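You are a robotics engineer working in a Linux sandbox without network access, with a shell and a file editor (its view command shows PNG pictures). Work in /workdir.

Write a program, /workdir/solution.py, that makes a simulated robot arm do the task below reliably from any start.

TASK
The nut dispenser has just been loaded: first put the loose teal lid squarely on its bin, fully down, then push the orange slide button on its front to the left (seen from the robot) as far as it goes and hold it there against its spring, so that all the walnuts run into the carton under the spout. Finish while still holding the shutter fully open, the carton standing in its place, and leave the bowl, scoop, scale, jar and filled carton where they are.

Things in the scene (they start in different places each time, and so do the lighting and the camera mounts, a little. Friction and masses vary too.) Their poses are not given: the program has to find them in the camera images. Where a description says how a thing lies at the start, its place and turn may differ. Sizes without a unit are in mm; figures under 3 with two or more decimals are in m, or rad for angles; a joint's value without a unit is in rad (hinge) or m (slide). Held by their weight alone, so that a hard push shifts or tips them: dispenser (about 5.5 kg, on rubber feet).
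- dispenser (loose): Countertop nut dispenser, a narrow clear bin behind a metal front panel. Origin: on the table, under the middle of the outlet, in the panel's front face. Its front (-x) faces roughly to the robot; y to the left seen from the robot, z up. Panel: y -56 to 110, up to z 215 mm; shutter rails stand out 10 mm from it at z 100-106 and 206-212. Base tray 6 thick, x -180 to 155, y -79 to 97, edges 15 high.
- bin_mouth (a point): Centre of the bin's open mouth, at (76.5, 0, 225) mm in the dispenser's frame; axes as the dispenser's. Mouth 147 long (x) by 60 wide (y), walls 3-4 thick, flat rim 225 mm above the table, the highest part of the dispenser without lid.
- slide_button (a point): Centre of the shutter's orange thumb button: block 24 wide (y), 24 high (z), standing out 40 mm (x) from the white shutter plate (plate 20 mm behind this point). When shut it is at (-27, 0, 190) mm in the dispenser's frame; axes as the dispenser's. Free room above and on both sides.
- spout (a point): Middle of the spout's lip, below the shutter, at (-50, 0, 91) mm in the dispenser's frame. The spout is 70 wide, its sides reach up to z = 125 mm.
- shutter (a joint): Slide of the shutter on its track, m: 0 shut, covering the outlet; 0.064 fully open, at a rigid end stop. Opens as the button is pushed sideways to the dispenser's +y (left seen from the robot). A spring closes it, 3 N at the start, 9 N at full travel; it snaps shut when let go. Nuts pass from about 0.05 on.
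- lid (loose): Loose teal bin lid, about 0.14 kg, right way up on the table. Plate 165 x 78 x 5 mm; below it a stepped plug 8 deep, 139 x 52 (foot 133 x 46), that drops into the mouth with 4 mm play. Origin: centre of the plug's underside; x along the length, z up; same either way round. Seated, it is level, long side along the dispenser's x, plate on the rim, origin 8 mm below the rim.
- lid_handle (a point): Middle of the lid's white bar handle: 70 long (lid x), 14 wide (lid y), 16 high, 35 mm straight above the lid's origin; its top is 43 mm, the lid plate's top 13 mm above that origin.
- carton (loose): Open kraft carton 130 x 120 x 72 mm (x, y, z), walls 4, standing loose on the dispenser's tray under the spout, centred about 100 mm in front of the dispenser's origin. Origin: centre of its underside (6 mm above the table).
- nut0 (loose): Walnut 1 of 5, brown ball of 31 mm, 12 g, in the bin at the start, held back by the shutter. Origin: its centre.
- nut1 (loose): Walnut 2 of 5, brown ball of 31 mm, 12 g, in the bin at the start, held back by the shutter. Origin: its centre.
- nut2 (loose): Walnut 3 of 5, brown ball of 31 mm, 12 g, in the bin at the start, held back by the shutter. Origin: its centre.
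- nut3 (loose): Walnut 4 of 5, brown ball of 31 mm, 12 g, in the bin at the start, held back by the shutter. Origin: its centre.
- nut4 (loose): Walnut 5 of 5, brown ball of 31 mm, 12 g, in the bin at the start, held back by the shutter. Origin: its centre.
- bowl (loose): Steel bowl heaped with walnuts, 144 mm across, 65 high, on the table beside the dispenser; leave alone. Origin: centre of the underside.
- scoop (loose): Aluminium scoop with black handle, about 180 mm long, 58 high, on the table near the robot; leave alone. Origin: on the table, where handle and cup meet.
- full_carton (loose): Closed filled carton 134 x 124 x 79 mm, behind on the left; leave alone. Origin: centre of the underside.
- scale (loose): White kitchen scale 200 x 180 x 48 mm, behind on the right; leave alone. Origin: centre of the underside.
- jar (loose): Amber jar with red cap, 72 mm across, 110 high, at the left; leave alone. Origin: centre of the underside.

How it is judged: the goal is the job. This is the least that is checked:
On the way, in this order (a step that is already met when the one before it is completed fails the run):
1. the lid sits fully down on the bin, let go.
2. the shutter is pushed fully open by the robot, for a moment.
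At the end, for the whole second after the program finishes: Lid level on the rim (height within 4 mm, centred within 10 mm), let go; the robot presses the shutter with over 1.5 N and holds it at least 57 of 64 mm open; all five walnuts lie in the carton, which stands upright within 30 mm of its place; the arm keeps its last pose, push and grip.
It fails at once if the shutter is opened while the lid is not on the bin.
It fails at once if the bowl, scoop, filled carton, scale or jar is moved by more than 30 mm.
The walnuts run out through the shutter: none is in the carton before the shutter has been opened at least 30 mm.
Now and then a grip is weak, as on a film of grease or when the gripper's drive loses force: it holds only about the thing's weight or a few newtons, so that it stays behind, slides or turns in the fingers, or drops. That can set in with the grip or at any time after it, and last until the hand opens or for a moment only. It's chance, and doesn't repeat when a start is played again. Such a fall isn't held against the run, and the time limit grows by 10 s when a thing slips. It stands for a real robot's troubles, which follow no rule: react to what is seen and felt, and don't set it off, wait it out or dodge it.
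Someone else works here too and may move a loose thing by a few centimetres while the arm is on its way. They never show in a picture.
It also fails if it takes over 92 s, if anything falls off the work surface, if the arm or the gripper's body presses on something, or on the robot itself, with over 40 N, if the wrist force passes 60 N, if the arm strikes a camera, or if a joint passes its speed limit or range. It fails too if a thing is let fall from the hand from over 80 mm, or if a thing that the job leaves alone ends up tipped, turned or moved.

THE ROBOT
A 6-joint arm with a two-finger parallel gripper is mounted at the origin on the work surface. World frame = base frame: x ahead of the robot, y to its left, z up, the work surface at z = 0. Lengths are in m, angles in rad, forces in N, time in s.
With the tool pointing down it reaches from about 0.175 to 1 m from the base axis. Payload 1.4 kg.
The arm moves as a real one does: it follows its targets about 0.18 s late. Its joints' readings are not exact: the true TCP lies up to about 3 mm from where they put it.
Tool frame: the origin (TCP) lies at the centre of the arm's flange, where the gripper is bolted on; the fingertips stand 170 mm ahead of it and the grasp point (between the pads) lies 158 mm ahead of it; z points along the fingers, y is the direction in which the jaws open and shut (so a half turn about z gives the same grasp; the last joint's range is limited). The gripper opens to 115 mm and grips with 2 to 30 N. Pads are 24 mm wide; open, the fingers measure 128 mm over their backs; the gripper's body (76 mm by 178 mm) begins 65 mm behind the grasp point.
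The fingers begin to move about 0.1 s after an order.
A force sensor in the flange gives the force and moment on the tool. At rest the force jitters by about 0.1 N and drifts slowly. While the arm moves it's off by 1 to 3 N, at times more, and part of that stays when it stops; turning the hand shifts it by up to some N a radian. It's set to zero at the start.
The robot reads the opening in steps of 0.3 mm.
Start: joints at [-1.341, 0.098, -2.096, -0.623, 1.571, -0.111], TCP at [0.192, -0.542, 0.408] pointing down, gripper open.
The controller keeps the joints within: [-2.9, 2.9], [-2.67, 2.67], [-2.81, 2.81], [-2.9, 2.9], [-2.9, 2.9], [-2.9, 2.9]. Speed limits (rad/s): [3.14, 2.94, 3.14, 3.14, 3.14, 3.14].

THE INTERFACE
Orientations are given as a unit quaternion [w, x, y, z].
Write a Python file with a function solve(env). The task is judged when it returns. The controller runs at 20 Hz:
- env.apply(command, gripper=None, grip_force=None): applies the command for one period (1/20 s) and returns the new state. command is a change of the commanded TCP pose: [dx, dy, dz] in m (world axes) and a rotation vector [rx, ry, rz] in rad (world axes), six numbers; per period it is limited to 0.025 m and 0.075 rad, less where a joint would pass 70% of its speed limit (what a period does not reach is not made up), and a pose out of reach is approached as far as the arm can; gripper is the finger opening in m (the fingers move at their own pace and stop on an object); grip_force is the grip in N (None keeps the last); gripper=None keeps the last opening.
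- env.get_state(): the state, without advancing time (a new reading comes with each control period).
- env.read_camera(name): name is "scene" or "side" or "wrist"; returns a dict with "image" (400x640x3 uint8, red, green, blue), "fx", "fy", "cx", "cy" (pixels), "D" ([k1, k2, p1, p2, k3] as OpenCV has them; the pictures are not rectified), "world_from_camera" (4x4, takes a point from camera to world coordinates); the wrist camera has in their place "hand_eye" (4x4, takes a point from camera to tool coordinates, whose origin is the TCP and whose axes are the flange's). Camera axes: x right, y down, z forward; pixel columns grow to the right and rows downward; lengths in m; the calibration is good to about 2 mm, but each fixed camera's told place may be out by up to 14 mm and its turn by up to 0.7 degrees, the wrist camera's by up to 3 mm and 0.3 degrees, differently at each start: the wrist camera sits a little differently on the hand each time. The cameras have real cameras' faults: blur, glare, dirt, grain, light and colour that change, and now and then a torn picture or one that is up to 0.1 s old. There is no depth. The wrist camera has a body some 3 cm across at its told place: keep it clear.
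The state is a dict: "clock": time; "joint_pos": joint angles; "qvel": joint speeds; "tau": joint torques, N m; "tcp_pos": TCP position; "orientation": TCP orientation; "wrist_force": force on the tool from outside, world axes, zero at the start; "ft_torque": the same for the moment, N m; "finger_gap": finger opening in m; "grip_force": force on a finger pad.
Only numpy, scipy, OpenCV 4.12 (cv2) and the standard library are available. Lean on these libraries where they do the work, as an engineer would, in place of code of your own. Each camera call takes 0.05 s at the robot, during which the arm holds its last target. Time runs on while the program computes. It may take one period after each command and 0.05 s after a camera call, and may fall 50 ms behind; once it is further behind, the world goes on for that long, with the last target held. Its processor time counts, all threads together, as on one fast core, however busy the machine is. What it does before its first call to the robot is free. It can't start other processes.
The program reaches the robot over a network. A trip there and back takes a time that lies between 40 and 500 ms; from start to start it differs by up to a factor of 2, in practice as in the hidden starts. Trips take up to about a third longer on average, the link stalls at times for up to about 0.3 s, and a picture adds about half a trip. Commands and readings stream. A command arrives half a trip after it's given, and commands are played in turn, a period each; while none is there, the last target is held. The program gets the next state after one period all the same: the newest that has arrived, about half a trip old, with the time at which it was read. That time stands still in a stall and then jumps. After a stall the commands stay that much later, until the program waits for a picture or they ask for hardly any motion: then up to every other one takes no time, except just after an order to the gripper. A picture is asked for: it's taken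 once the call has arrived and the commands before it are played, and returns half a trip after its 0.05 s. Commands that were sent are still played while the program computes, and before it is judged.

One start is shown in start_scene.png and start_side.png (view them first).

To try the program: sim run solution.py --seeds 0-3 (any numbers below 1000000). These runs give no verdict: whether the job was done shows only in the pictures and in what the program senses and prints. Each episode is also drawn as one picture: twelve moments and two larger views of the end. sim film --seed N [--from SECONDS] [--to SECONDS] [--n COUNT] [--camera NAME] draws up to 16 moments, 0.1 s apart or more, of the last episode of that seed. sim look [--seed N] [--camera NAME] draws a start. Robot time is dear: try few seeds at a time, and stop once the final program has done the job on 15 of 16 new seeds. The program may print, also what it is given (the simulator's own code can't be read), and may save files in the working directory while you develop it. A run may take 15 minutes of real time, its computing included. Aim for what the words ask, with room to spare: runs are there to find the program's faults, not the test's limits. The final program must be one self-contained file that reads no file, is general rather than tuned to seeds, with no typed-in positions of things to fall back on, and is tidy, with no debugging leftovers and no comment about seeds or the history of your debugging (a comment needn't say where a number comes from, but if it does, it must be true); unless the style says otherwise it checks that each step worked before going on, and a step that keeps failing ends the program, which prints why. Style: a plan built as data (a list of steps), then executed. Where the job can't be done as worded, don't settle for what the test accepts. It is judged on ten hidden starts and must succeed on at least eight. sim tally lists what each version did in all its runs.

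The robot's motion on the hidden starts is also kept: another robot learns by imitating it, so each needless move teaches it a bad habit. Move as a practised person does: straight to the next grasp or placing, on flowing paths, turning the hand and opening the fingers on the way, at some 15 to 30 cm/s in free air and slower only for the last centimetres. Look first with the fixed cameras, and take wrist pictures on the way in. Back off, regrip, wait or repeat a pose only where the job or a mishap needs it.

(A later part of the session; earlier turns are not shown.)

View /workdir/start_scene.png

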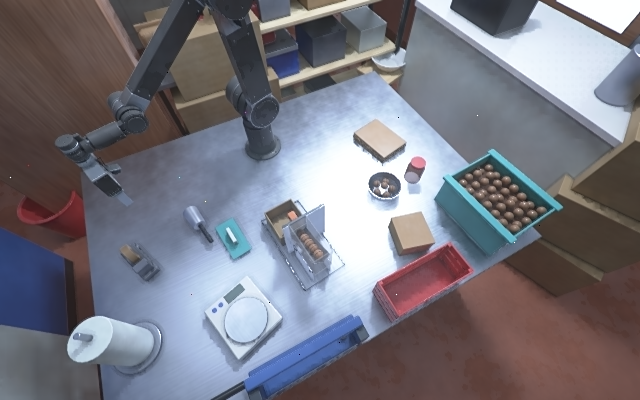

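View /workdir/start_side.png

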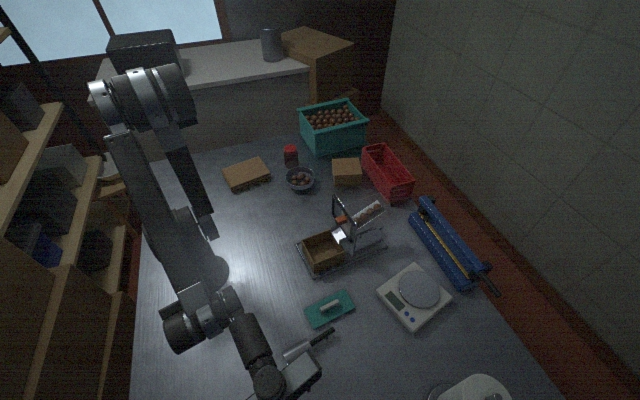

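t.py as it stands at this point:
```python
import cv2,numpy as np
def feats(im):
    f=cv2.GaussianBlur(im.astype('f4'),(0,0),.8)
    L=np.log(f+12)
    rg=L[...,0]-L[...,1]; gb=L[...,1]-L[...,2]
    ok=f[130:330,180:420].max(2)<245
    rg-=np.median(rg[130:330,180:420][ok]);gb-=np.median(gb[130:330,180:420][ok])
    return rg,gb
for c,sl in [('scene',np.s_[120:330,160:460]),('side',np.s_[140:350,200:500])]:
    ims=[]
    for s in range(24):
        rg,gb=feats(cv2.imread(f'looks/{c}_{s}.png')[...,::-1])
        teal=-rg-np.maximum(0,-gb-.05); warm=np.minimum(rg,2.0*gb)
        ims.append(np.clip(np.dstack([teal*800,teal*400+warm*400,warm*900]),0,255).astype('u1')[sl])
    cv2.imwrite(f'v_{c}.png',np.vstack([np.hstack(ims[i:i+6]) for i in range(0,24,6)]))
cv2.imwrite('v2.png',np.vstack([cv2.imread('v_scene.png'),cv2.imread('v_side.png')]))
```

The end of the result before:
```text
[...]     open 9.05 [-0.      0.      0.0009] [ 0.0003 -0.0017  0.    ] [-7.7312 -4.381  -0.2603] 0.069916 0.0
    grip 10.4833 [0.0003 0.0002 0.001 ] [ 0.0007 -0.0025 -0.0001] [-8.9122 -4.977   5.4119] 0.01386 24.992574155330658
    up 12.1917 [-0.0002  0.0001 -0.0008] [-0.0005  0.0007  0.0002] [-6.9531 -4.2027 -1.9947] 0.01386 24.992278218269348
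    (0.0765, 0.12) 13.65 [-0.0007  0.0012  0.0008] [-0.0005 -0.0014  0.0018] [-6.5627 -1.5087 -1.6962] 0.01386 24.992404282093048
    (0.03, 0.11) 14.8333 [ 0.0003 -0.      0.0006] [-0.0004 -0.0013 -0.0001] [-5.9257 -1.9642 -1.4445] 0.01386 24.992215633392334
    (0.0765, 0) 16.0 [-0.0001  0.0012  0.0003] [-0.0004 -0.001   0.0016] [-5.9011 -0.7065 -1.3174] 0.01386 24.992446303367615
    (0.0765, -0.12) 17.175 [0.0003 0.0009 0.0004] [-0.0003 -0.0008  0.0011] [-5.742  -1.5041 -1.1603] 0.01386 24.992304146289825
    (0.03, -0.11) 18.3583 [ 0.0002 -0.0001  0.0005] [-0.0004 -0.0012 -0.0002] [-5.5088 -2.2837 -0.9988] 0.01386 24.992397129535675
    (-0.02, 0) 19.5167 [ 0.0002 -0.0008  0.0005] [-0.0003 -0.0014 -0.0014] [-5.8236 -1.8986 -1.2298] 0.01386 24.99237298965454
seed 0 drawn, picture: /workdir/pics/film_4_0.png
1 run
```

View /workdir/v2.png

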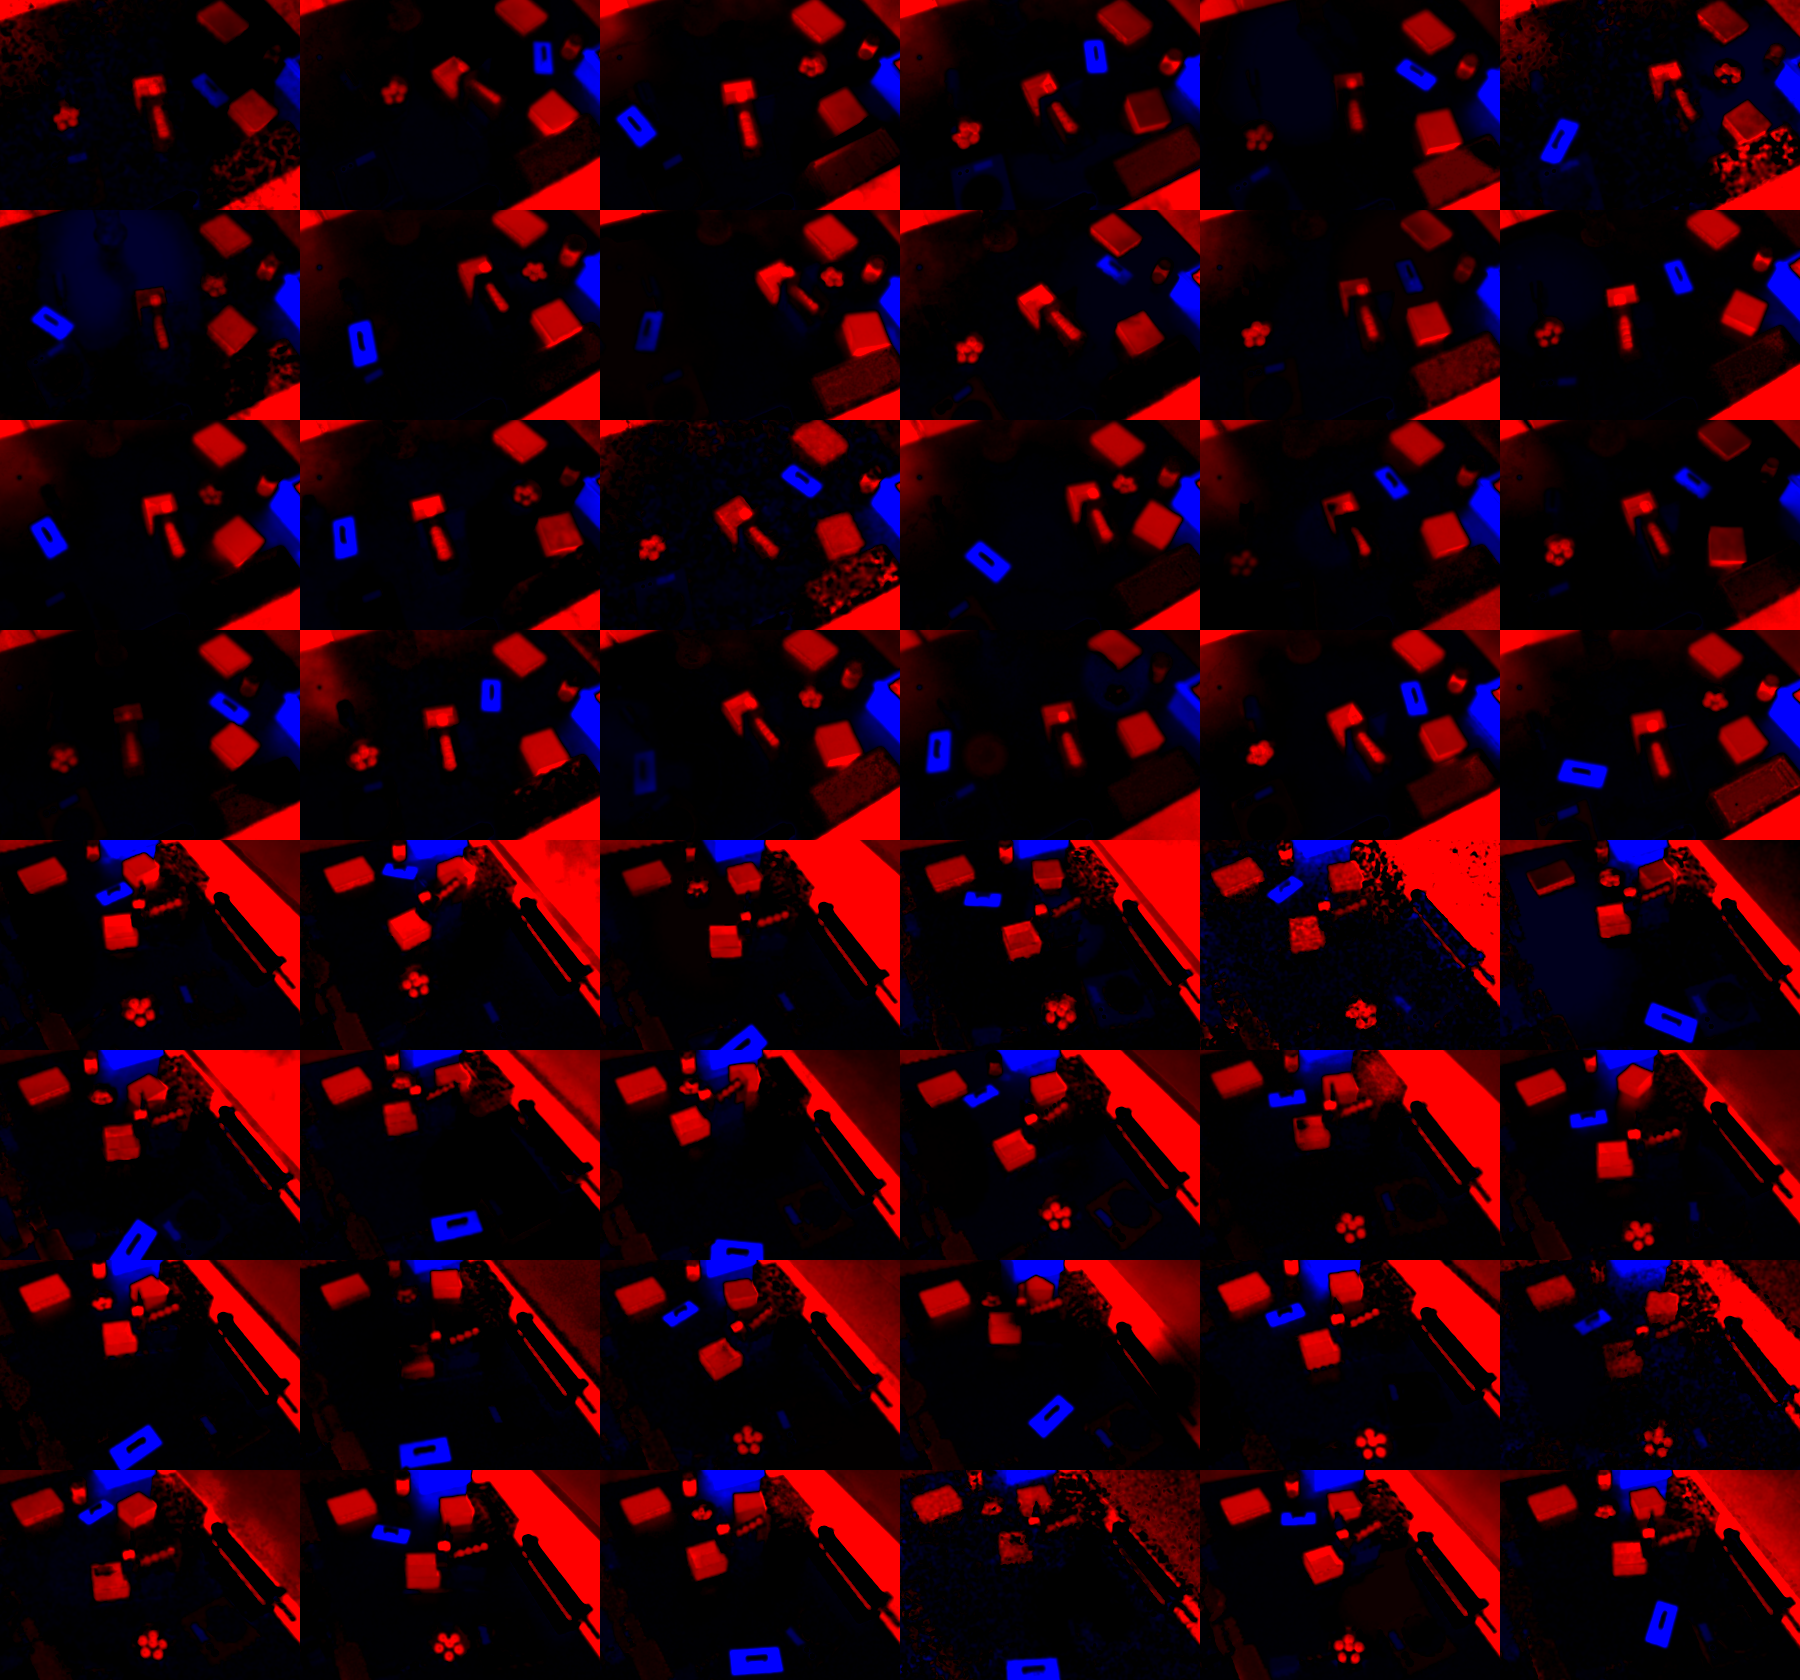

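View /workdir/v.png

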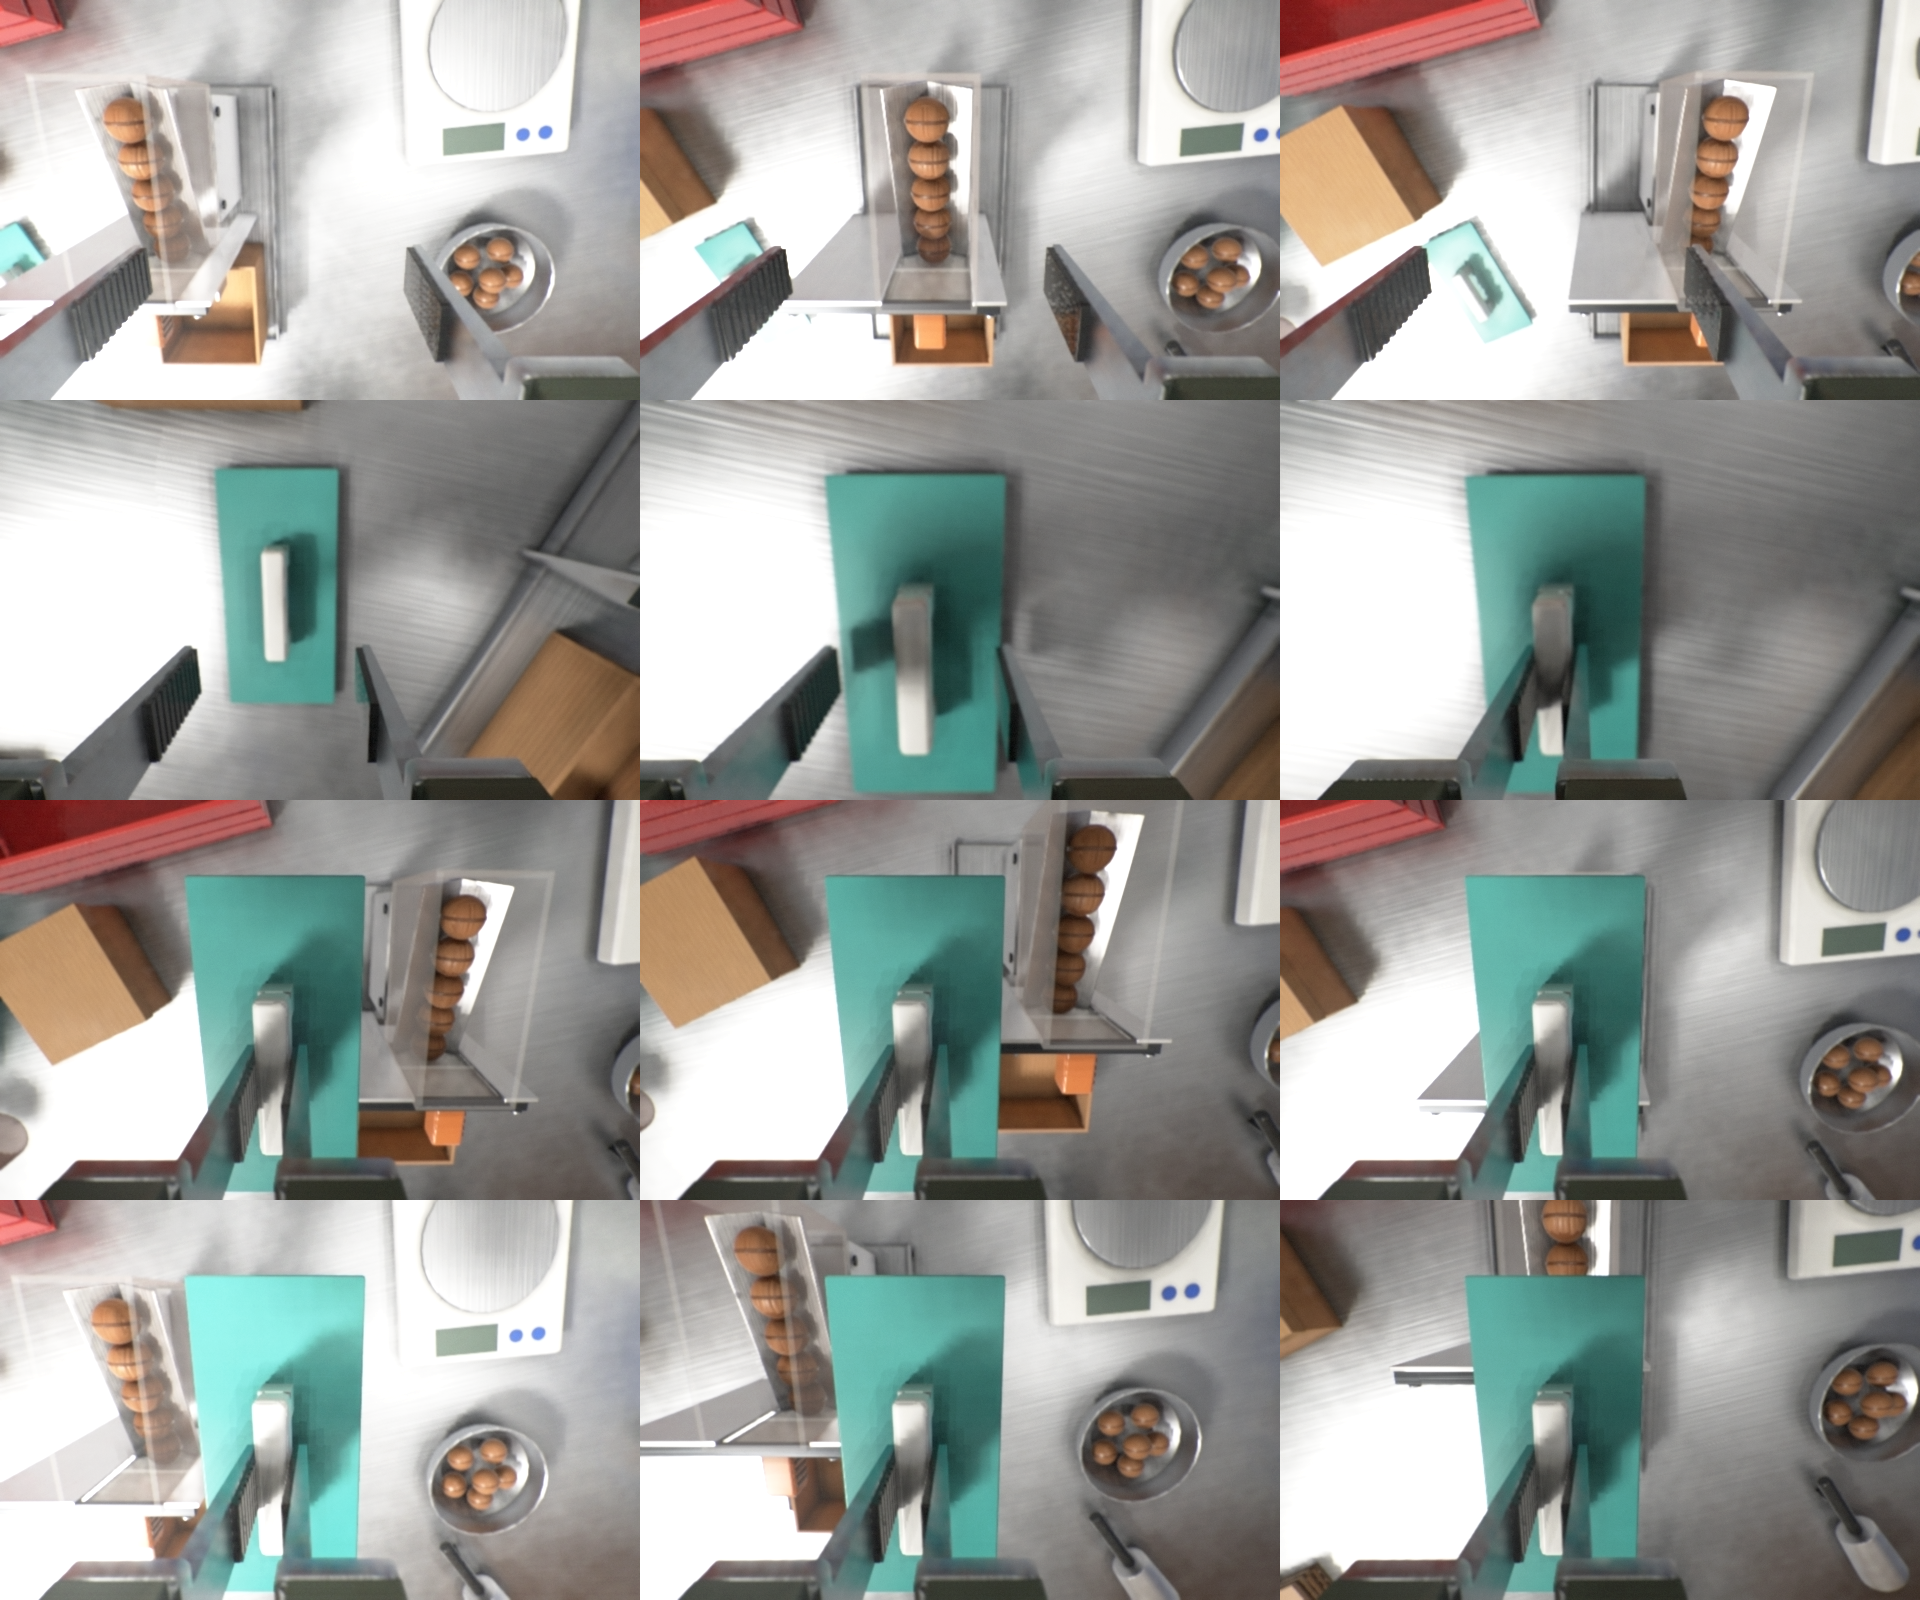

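```bash
cd /workdir; cat > t.py <<'E'
import cv2,pickle,numpy as np
from scipy.spatial.transform import Rotation as R
from scipy.optimize import least_squares
np.set_printoptions(precision=4,suppress=True)
log,p=pickle.load(open('d/p1.pkl','rb'))
def cam(i):
    t,c,s=p[i];T=np.eye(4);T[:3,:3]=R.from_quat(s['orientation'],scalar_first=True).as_matrix();T[:3,3]=s['tcp_pos'];return c,T@c['hand_eye']
def proj(i,X):
    c,T=cam(i);q=(X-T[:3,3])@T[:3,:3];u=q[...,:2]/q[...,2:];r=(u**2).sum(-1,keepdims=True);return u*(1+c['D'][0]*r+c['D'][1]*r*r)*[c['fx'],c['fy']]+[c['cx'],c['cy']]
yaw=-.236;O=np.array([.5555,-.0035,0]);Rd=R.from_euler('z',yaw)
obs={0:[(127,120),(140,159),(152,194),(161,223),(169,248)],1:[(287,119),(289,158),(291,193),(292,222),(293,247)],2:[(446,118),(437,157),(430,191),(423,220),(418,245)]}
for k in range(5):
    r=least_squares(lambda X:np.concatenate([proj(i,X)-obs[i][k] for i in obs]),[.6,0,.15]);print(Rd.inv().apply(r.x-O),r.fun.std())
def box(x0,x1,y0,y1,z0,z1):
    V=[(x,y,z) for x in(x0,x1) for y in(y0,y1) for z in (z0,z1)]
    return [(V[a],V[b]) for a in range(8) for b in range(a) if bin(a^b).count('1')==1]
E=box(-47,-7,-12,12,178,202)+box(0,3,-56,110,6,215)+box(-10,0,-56,110,212,212)+box(3,150,-30,30,225,225)+box(-180,155,-79,97,15,15)
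ims=[]
for i,x0 in [(1,130),(7,320),(10,0)]:
    im=cv2.resize(p[i][1]['image'],None,fx=3,fy=3,interpolation=cv2.INTER_CUBIC);raw=im.copy()
    for e in E:
        u=(proj(i,Rd.apply(np.array(e)/1e3)+O)+.5)*3-.5;cv2.line(im,*[tuple((a*16).astype(int)) for a in u],(0,0,255),1,cv2.LINE_AA,4)
    ims.append(np.hstack([a[150:1140,x0*3:x0*3+810] for a in(raw,im)]))
for k in range(3):cv2.imwrite(f'v{k}.png',ims[k][...,::-1])
for P,Q,s in log[:62:2]: print(s['clock'],P,s['tcp_pos']-P,s['wrist_force'])
E
python3 t.py
```

View /workdir/v0.png

View /workdir/v1.png

View /workdir/v2.png

```text
[0.1382 0.0047 0.1874] 0.699328155668785
[0.1095 0.0049 0.176 ] 0.7411865346471254
[0.0803 0.0047 0.165 ] 0.9777361563650646
[0.0525 0.0053 0.1545] 1.0105401830962888
[0.0262 0.0054 0.1454] 1.0196632150902842
0.25 [ 0.193  -0.5411  0.4081] [-0.0008 -0.0009 -0.0002] [-0.1381 -0.2631  0.0197]
0.35 [ 0.199  -0.5341  0.4101] [-0.0067 -0.0079 -0.0023] [0.0988 0.2077 0.0566]
0.4417 [ 0.2106 -0.5206  0.4141] [-0.0184 -0.0214 -0.0062] [-0.3426 -0.0807  0.0577]
0.5417 [ 0.2272 -0.5012  0.4197] [-0.0341 -0.0401 -0.0114] [-0.9182 -0.6132 -0.8389]
0.6417 [ 0.2478 -0.4772  0.4266] [-0.0499 -0.0589 -0.0169] [-1.2386  0.2994  0.167 ]
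0.75 [ 0.2712 -0.45    0.4345] [-0.0621 -0.0728 -0.0213] [-3.0047 -1.3466  0.4273]
0.85 [ 0.2961 -0.421   0.4429] [-0.0715 -0.0837 -0.0242] [-1.117  -1.8277 -0.0854]
0.9333 [ 0.321  -0.392   0.4513] [-0.0804 -0.0941 -0.0268] [-2.5869 -0.9304 -2.1472]
1.0333 [ 0.3444 -0.3648  0.4592] [-0.0817 -0.0958 -0.027 ] [-2.4792  0.712   0.9306]
1.15 [ 0.365  -0.3408  0.4662] [-0.0743 -0.0871 -0.0241] [-2.4753 -0.355  -0.379 ]
1.25 [ 0.3816 -0.3214  0.4718] [-0.0665 -0.0779 -0.0211] [-4.3925 -0.612   0.0623]
1.35 [ 0.3932 -0.3079  0.4757] [-0.0549 -0.064  -0.0169] [-5.0977  0.2734 -2.039 ]
1.45 [ 0.3992 -0.3009  0.4777] [-0.0403 -0.0461 -0.0125] [-5.1354 -2.327  -0.5676]
1.55 [ 0.4012 -0.299   0.4779] [-0.0251 -0.0276 -0.0069] [-5.369  -0.1632 -0.0946]
1.65 [ 0.4103 -0.2914  0.477 ] [-0.0216 -0.0203 -0.0017] [-4.7258 -0.1277  0.2638]
1.75 [ 0.4277 -0.2769  0.4753] [-0.0317 -0.0263  0.0024] [-5.2817 -0.6929 -1.0412]
1.85 [ 0.4519 -0.2567  0.473 ] [-0.0515 -0.042   0.0057] [-5.8323 -2.16   -0.4679]
1.9417 [ 0.4808 -0.2327  0.4702] [-0.073  -0.0599  0.0079] [-5.7187 -2.1497 -0.4682]
2.05 [ 0.5117 -0.2069  0.4673] [-0.0873 -0.0725  0.0092] [-5.1824 -2.4296 -0.0207]
2.15 [ 0.5418 -0.1818  0.4643] [-0.0954 -0.0796  0.01  ] [-7.4456 -1.2388 -0.7088]
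2.25 [ 0.5687 -0.1594  0.4618] [-0.0952 -0.0798  0.0101] [-6.0177 -2.2565  1.039 ]
2.35 [ 0.5897 -0.1418  0.4597] [-0.0864 -0.0729  0.0092] [-5.9522 -2.1981 -0.91  ]
2.45 [ 0.6032 -0.1306  0.4584] [-0.07   -0.0595  0.0074] [-6.2821 -0.6211 -0.6314]
2.55 [ 0.6078 -0.1268  0.458 ] [-0.0473 -0.0406  0.0048] [-5.7381 -1.7685 -0.2992]
2.65 [ 0.6078 -0.1268  0.458 ] [-0.025  -0.022   0.0022] [-5.2545 -1.5936 -0.3545]
2.75 [ 0.6078 -0.1268  0.458 ] [-0.0099 -0.0091  0.0003] [-5.2432 -0.7072 -0.9921]
2.85 [ 0.6078 -0.1268  0.458 ] [-0.003  -0.003  -0.0004] [-5.7764 -2.464  -0.0995]
2.95 [ 0.6078 -0.1268  0.458 ] [-0.0015 -0.0012  0.0001] [-5.643  -1.6153  0.1025]
3.325 [ 0.6102 -0.1166  0.458 ] [-0.003  -0.0106  0.0012] [-5.7024 -2.1594 -0.3784]
3.4167 [ 0.6166 -0.0898  0.458 ] [-0.0092 -0.0371  0.0008] [-6.1429 -2.0261 -0.3181]
3.5167 [ 0.6245 -0.0568  0.458 ] [-0.0166 -0.0685  0.0006] [-6.3471 -2.2049 -0.6649]
```

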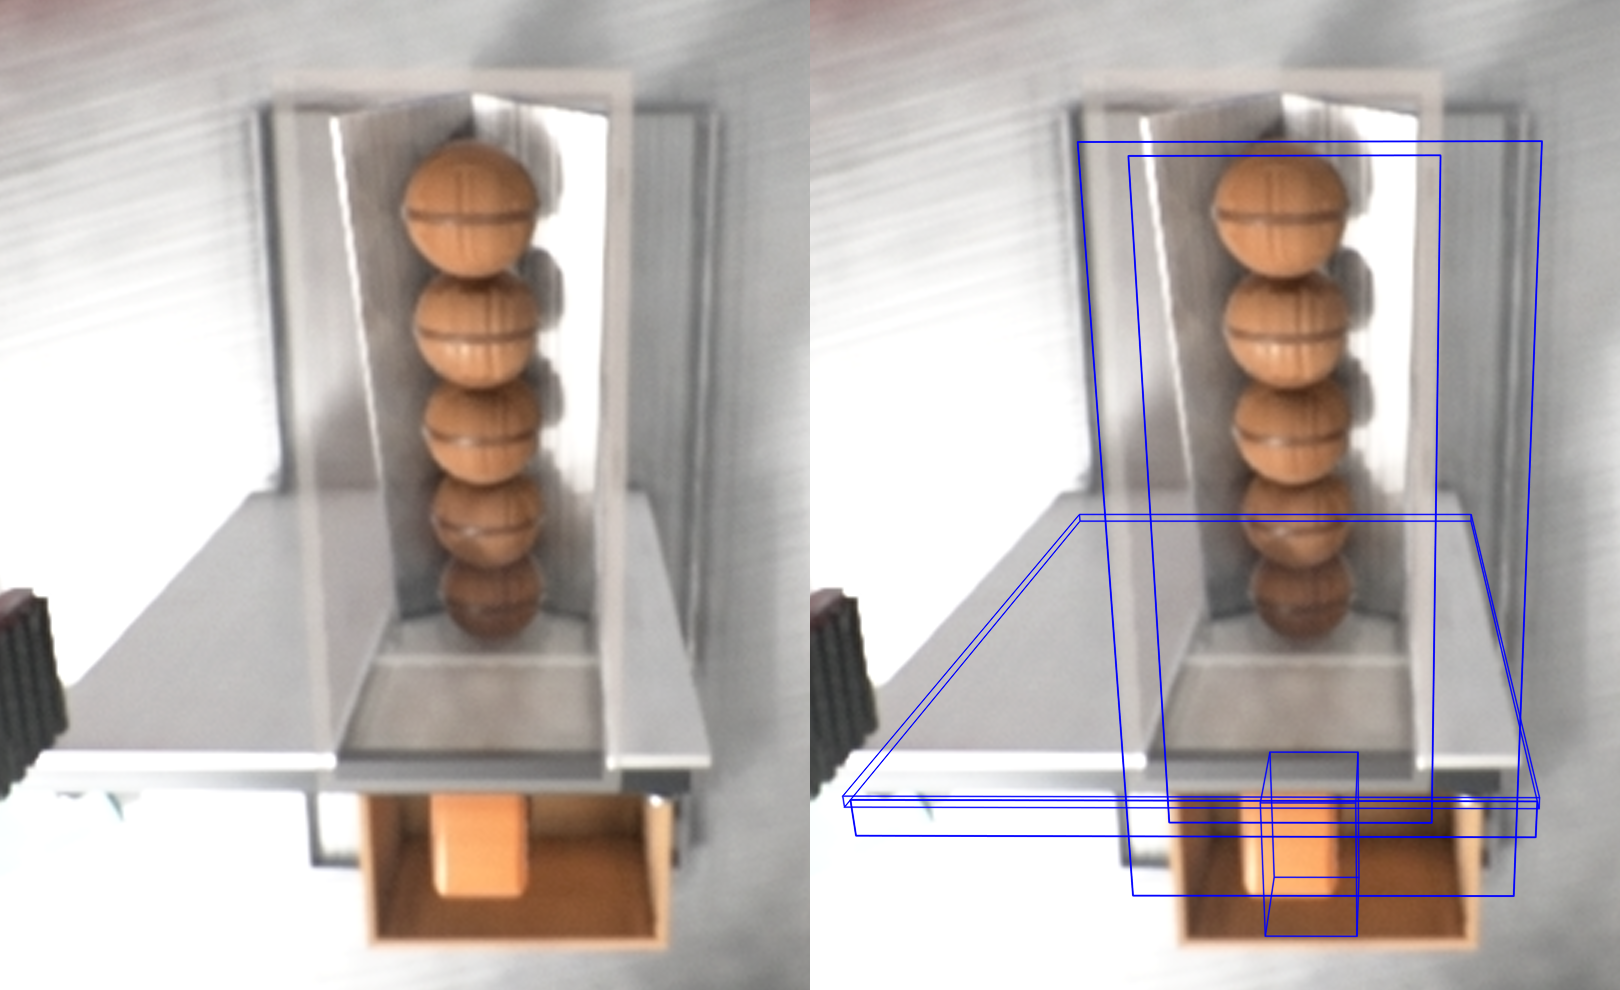

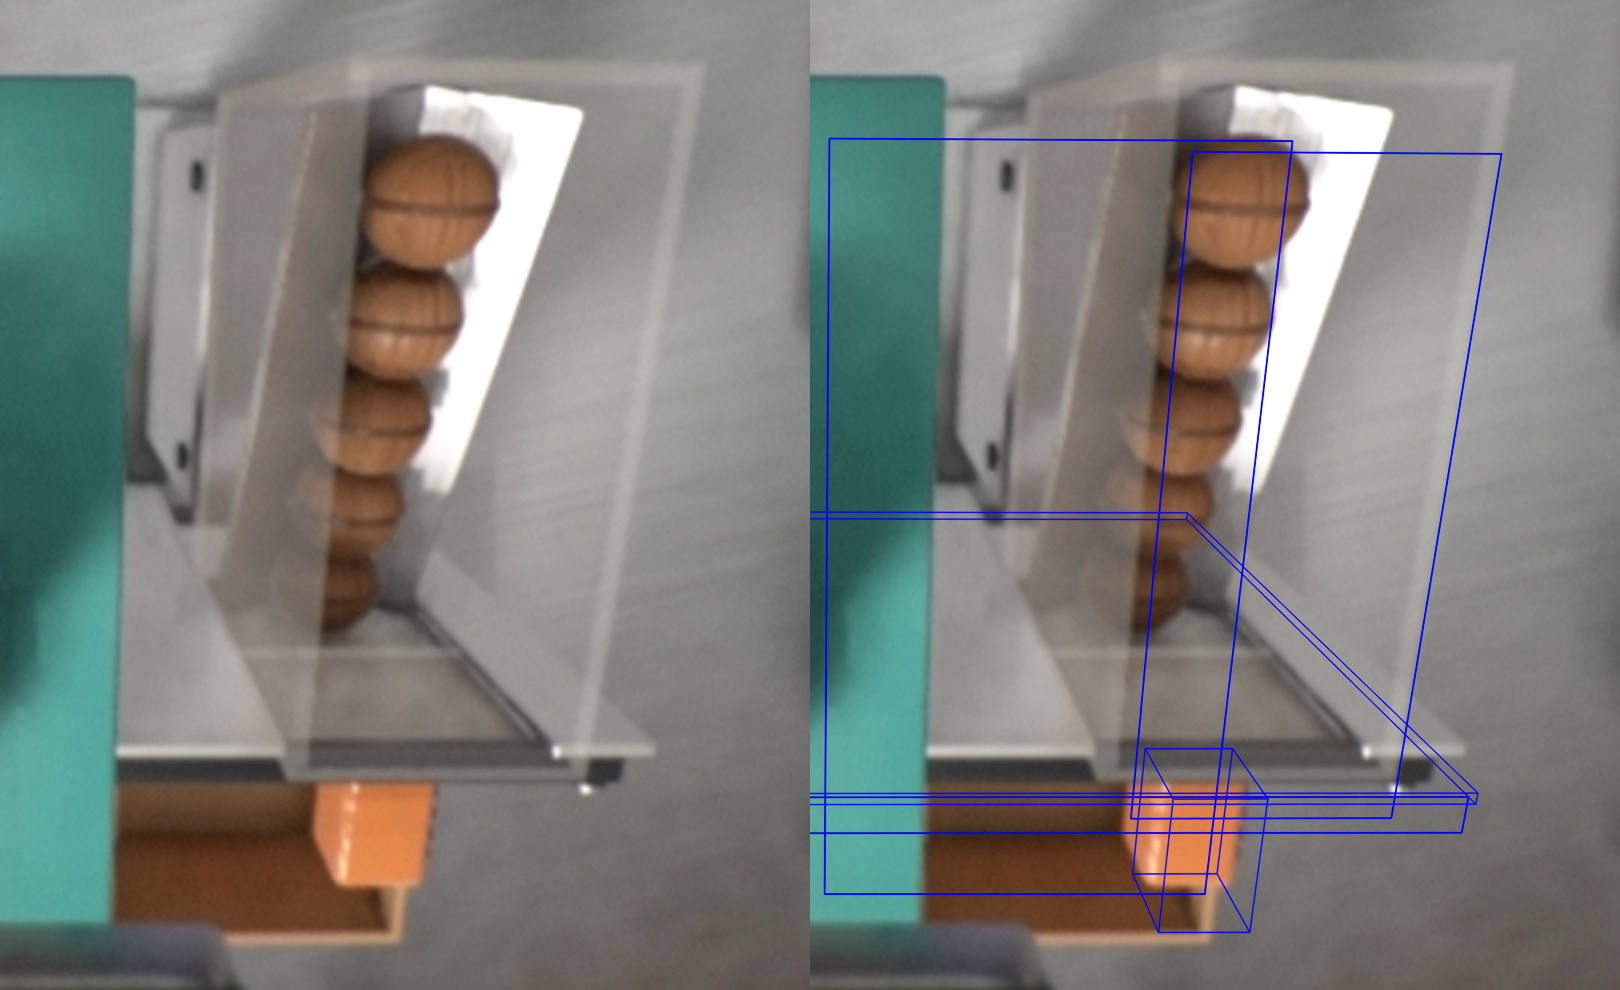

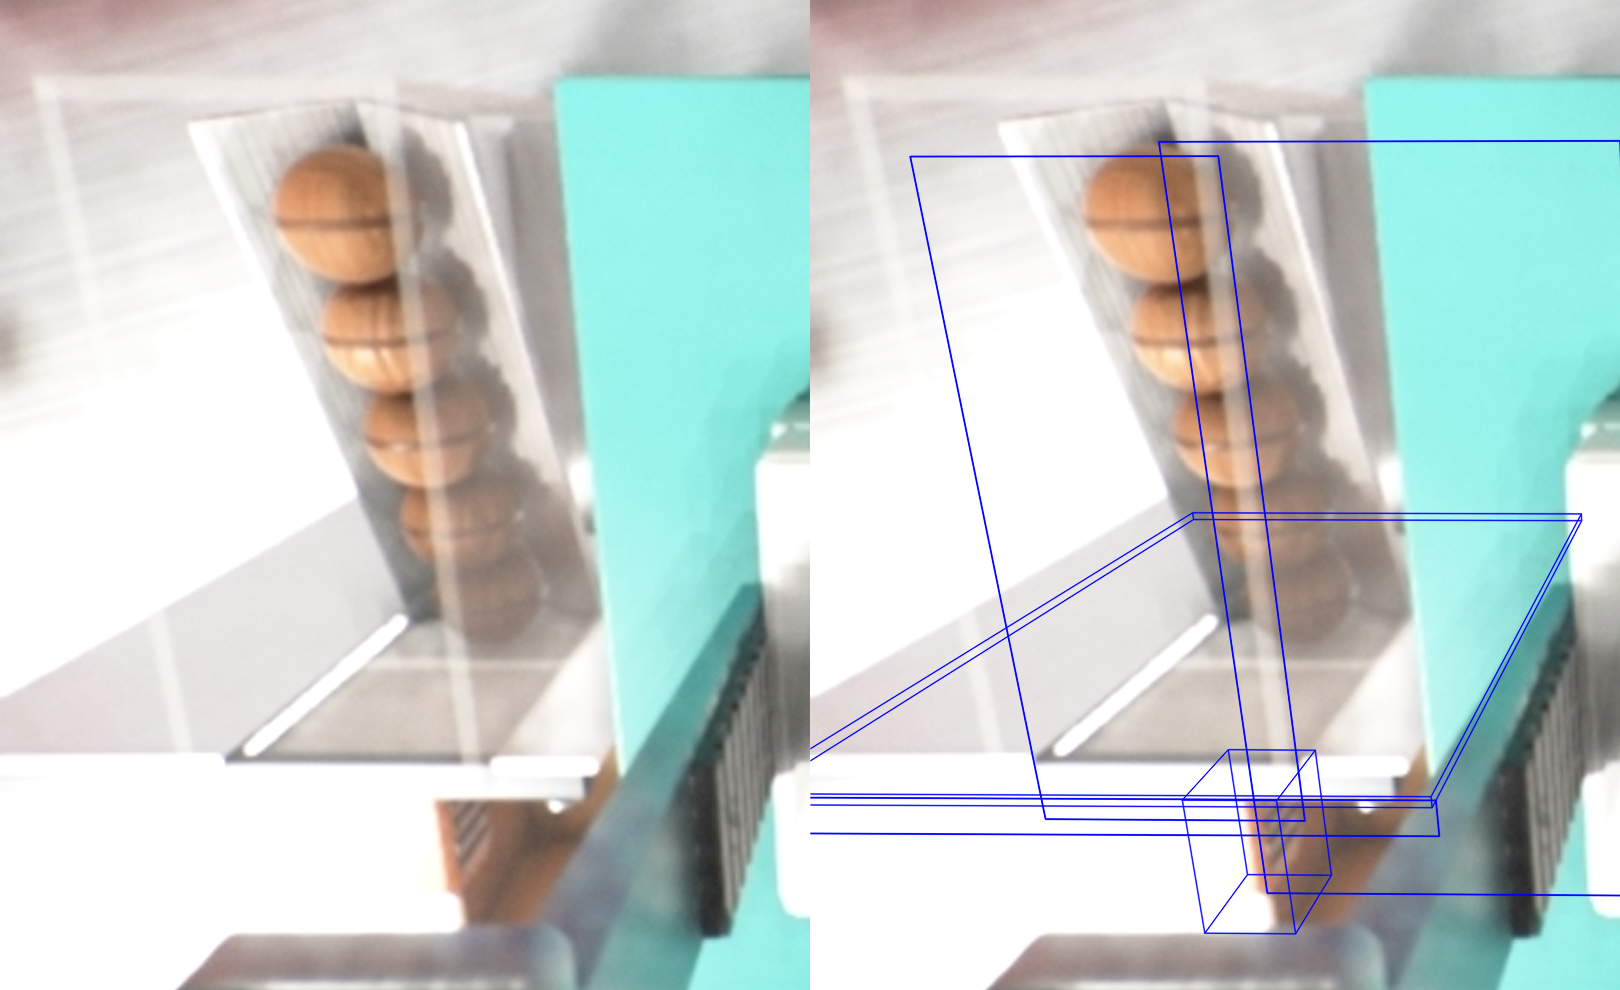

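```bash
cd /workdir; sed -i '/^yaw=/,$d' t.py; cat >> t.py <<'E'
x0={1:130,7:320,10:0}
def uv(i,a):return np.array([x0[i]+(a[0]+.5)/3-.5,50+(a[1]+.5)/3-.5])
known=[((3,-56,215),{1:(709,753),7:(655,745),10:(597,758)}),((154,33,225),{1:(273,70),7:(349,60),10:(33,77)}),((154,-33,225),{1:(632,70),7:(705,63),10:(395,77)}),
((-47,12,202),{1:(436,897),7:(336,885)}),((-47,-12,202),{1:(526,897),7:(423,885)}),((155,97,15),{1:(250,106)}),((155,-79,15),{1:(720,107)}),((-180,97,15),{1:(310,866)})]
def W(q,X):return R.from_rotvec(q[3:]).apply(np.array(X)/1e3)+q[:3]
r=least_squares(lambda q:np.concatenate([proj(i,W(q,X))-uv(i,a) for X,o in known for i,a in o.items()]),[.56,0,0,0,0,-.23]);q=r.x;print(q,r.fun.round(1))
for n,o in dict(V={1:(472,93),7:(427,87),10:(355,100)},L={1:(331,119),7:(316,108),10:(190,125)},Rr={1:(609,118),7:(583,110),10:(466,125)},LL={1:(397,620),10:(410,622)},LR={1:(598,615),7:(415,598)},rail={1:(692,795),7:(622,785),10:(583,798)},pb={1:(648,492)},rimin={1:(614,92),7:(684,84),10:(378,98)}).items():
    if len(o)>1:
        r=least_squares(lambda X:np.concatenate([proj(i,W(q,X))-uv(i,a) for i,a in o.items()]),[50,0,150]);print(n,r.x.round(1),r.fun.std())
obs={0:[(127,120),(140,159),(152,194),(161,223),(169,248)],1:[(287,119),(289,158),(290.3,193),(292,222),(293,247)],2:[(446,118),(437,157),(430,191),(423,220),(418,245)]}
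for k in range(5):
    r=least_squares(lambda X:np.concatenate([proj(i,W(q,X))-obs[i][k] for i in obs]),[60,0,150]);print(r.x.round(1),r.fun.std())
import glob
o=pickle.load(open(sorted(glob.glob('d/p0_*'))[1],'rb'));c=o['scene'][0]
def bp(u,v,z):
    T=c['world_from_camera']; d=T[:3,:3]@np.array([(u-c['cx'])/c['fx'],(v-c['cy'])/c['fy'],1]); return T[:3,3]+d*(z-T[2,3])/d[2]
print(bp(243+160,57+120,.013),bp(275+160,40+120,.11));print(bp(230+160,78+120,.013),bp(253+160,47+120,.11))
E
python3 t.py
```

View /workdir/pics/film_4_0.png

```text
[ 0.5703 -0.0014 -0.0005  0.0028 -0.0112 -0.2394] [ 0.7 -0.  -0.1  1.2  0.3 -2.   0.3 -0.1  1.9  1.7  2.2 -2.3 -2.   0.1
 -0.8  2.  -1.9 -1.8 -0.2 -0.7 -1.1  2.1  0.6 -0.6  0.5  2.1  0.1 -1.1
  0.  -1.2 -0.5  0.1]
V [151.7   0.2 176. ] 0.9527228241468895
L [145.9  29.9 190.7] 1.2049354416735611
Rr [146.1 -30.8 188.6] 1.2972562762243867
LL [ -3.2  31.  129.9] 0.46452139037992213
LR [  0.6 -31.7 127.4] 1.690837004428779
rail [ -9.  -51.3 213.8] 1.0885116166919762
rimin [150.2 -30.4 224.8] 1.161873423732995
[126.3   0.4 186.6] 0.699328155712749
[ 97.5   0.5 175.5] 0.7411865345915456
[ 68.1   0.3 164.8] 0.9525651190318315
[ 40.3   0.6 154.6] 1.0105401834172407
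[ 13.8   0.5 145.8] 1.019663214809803
[0.5056 0.4567 0.013 ] [0.5384 0.5627 0.11  ]
[0.5696 0.3482 0.013 ] [0.5275 0.4618 0.11  ]
```

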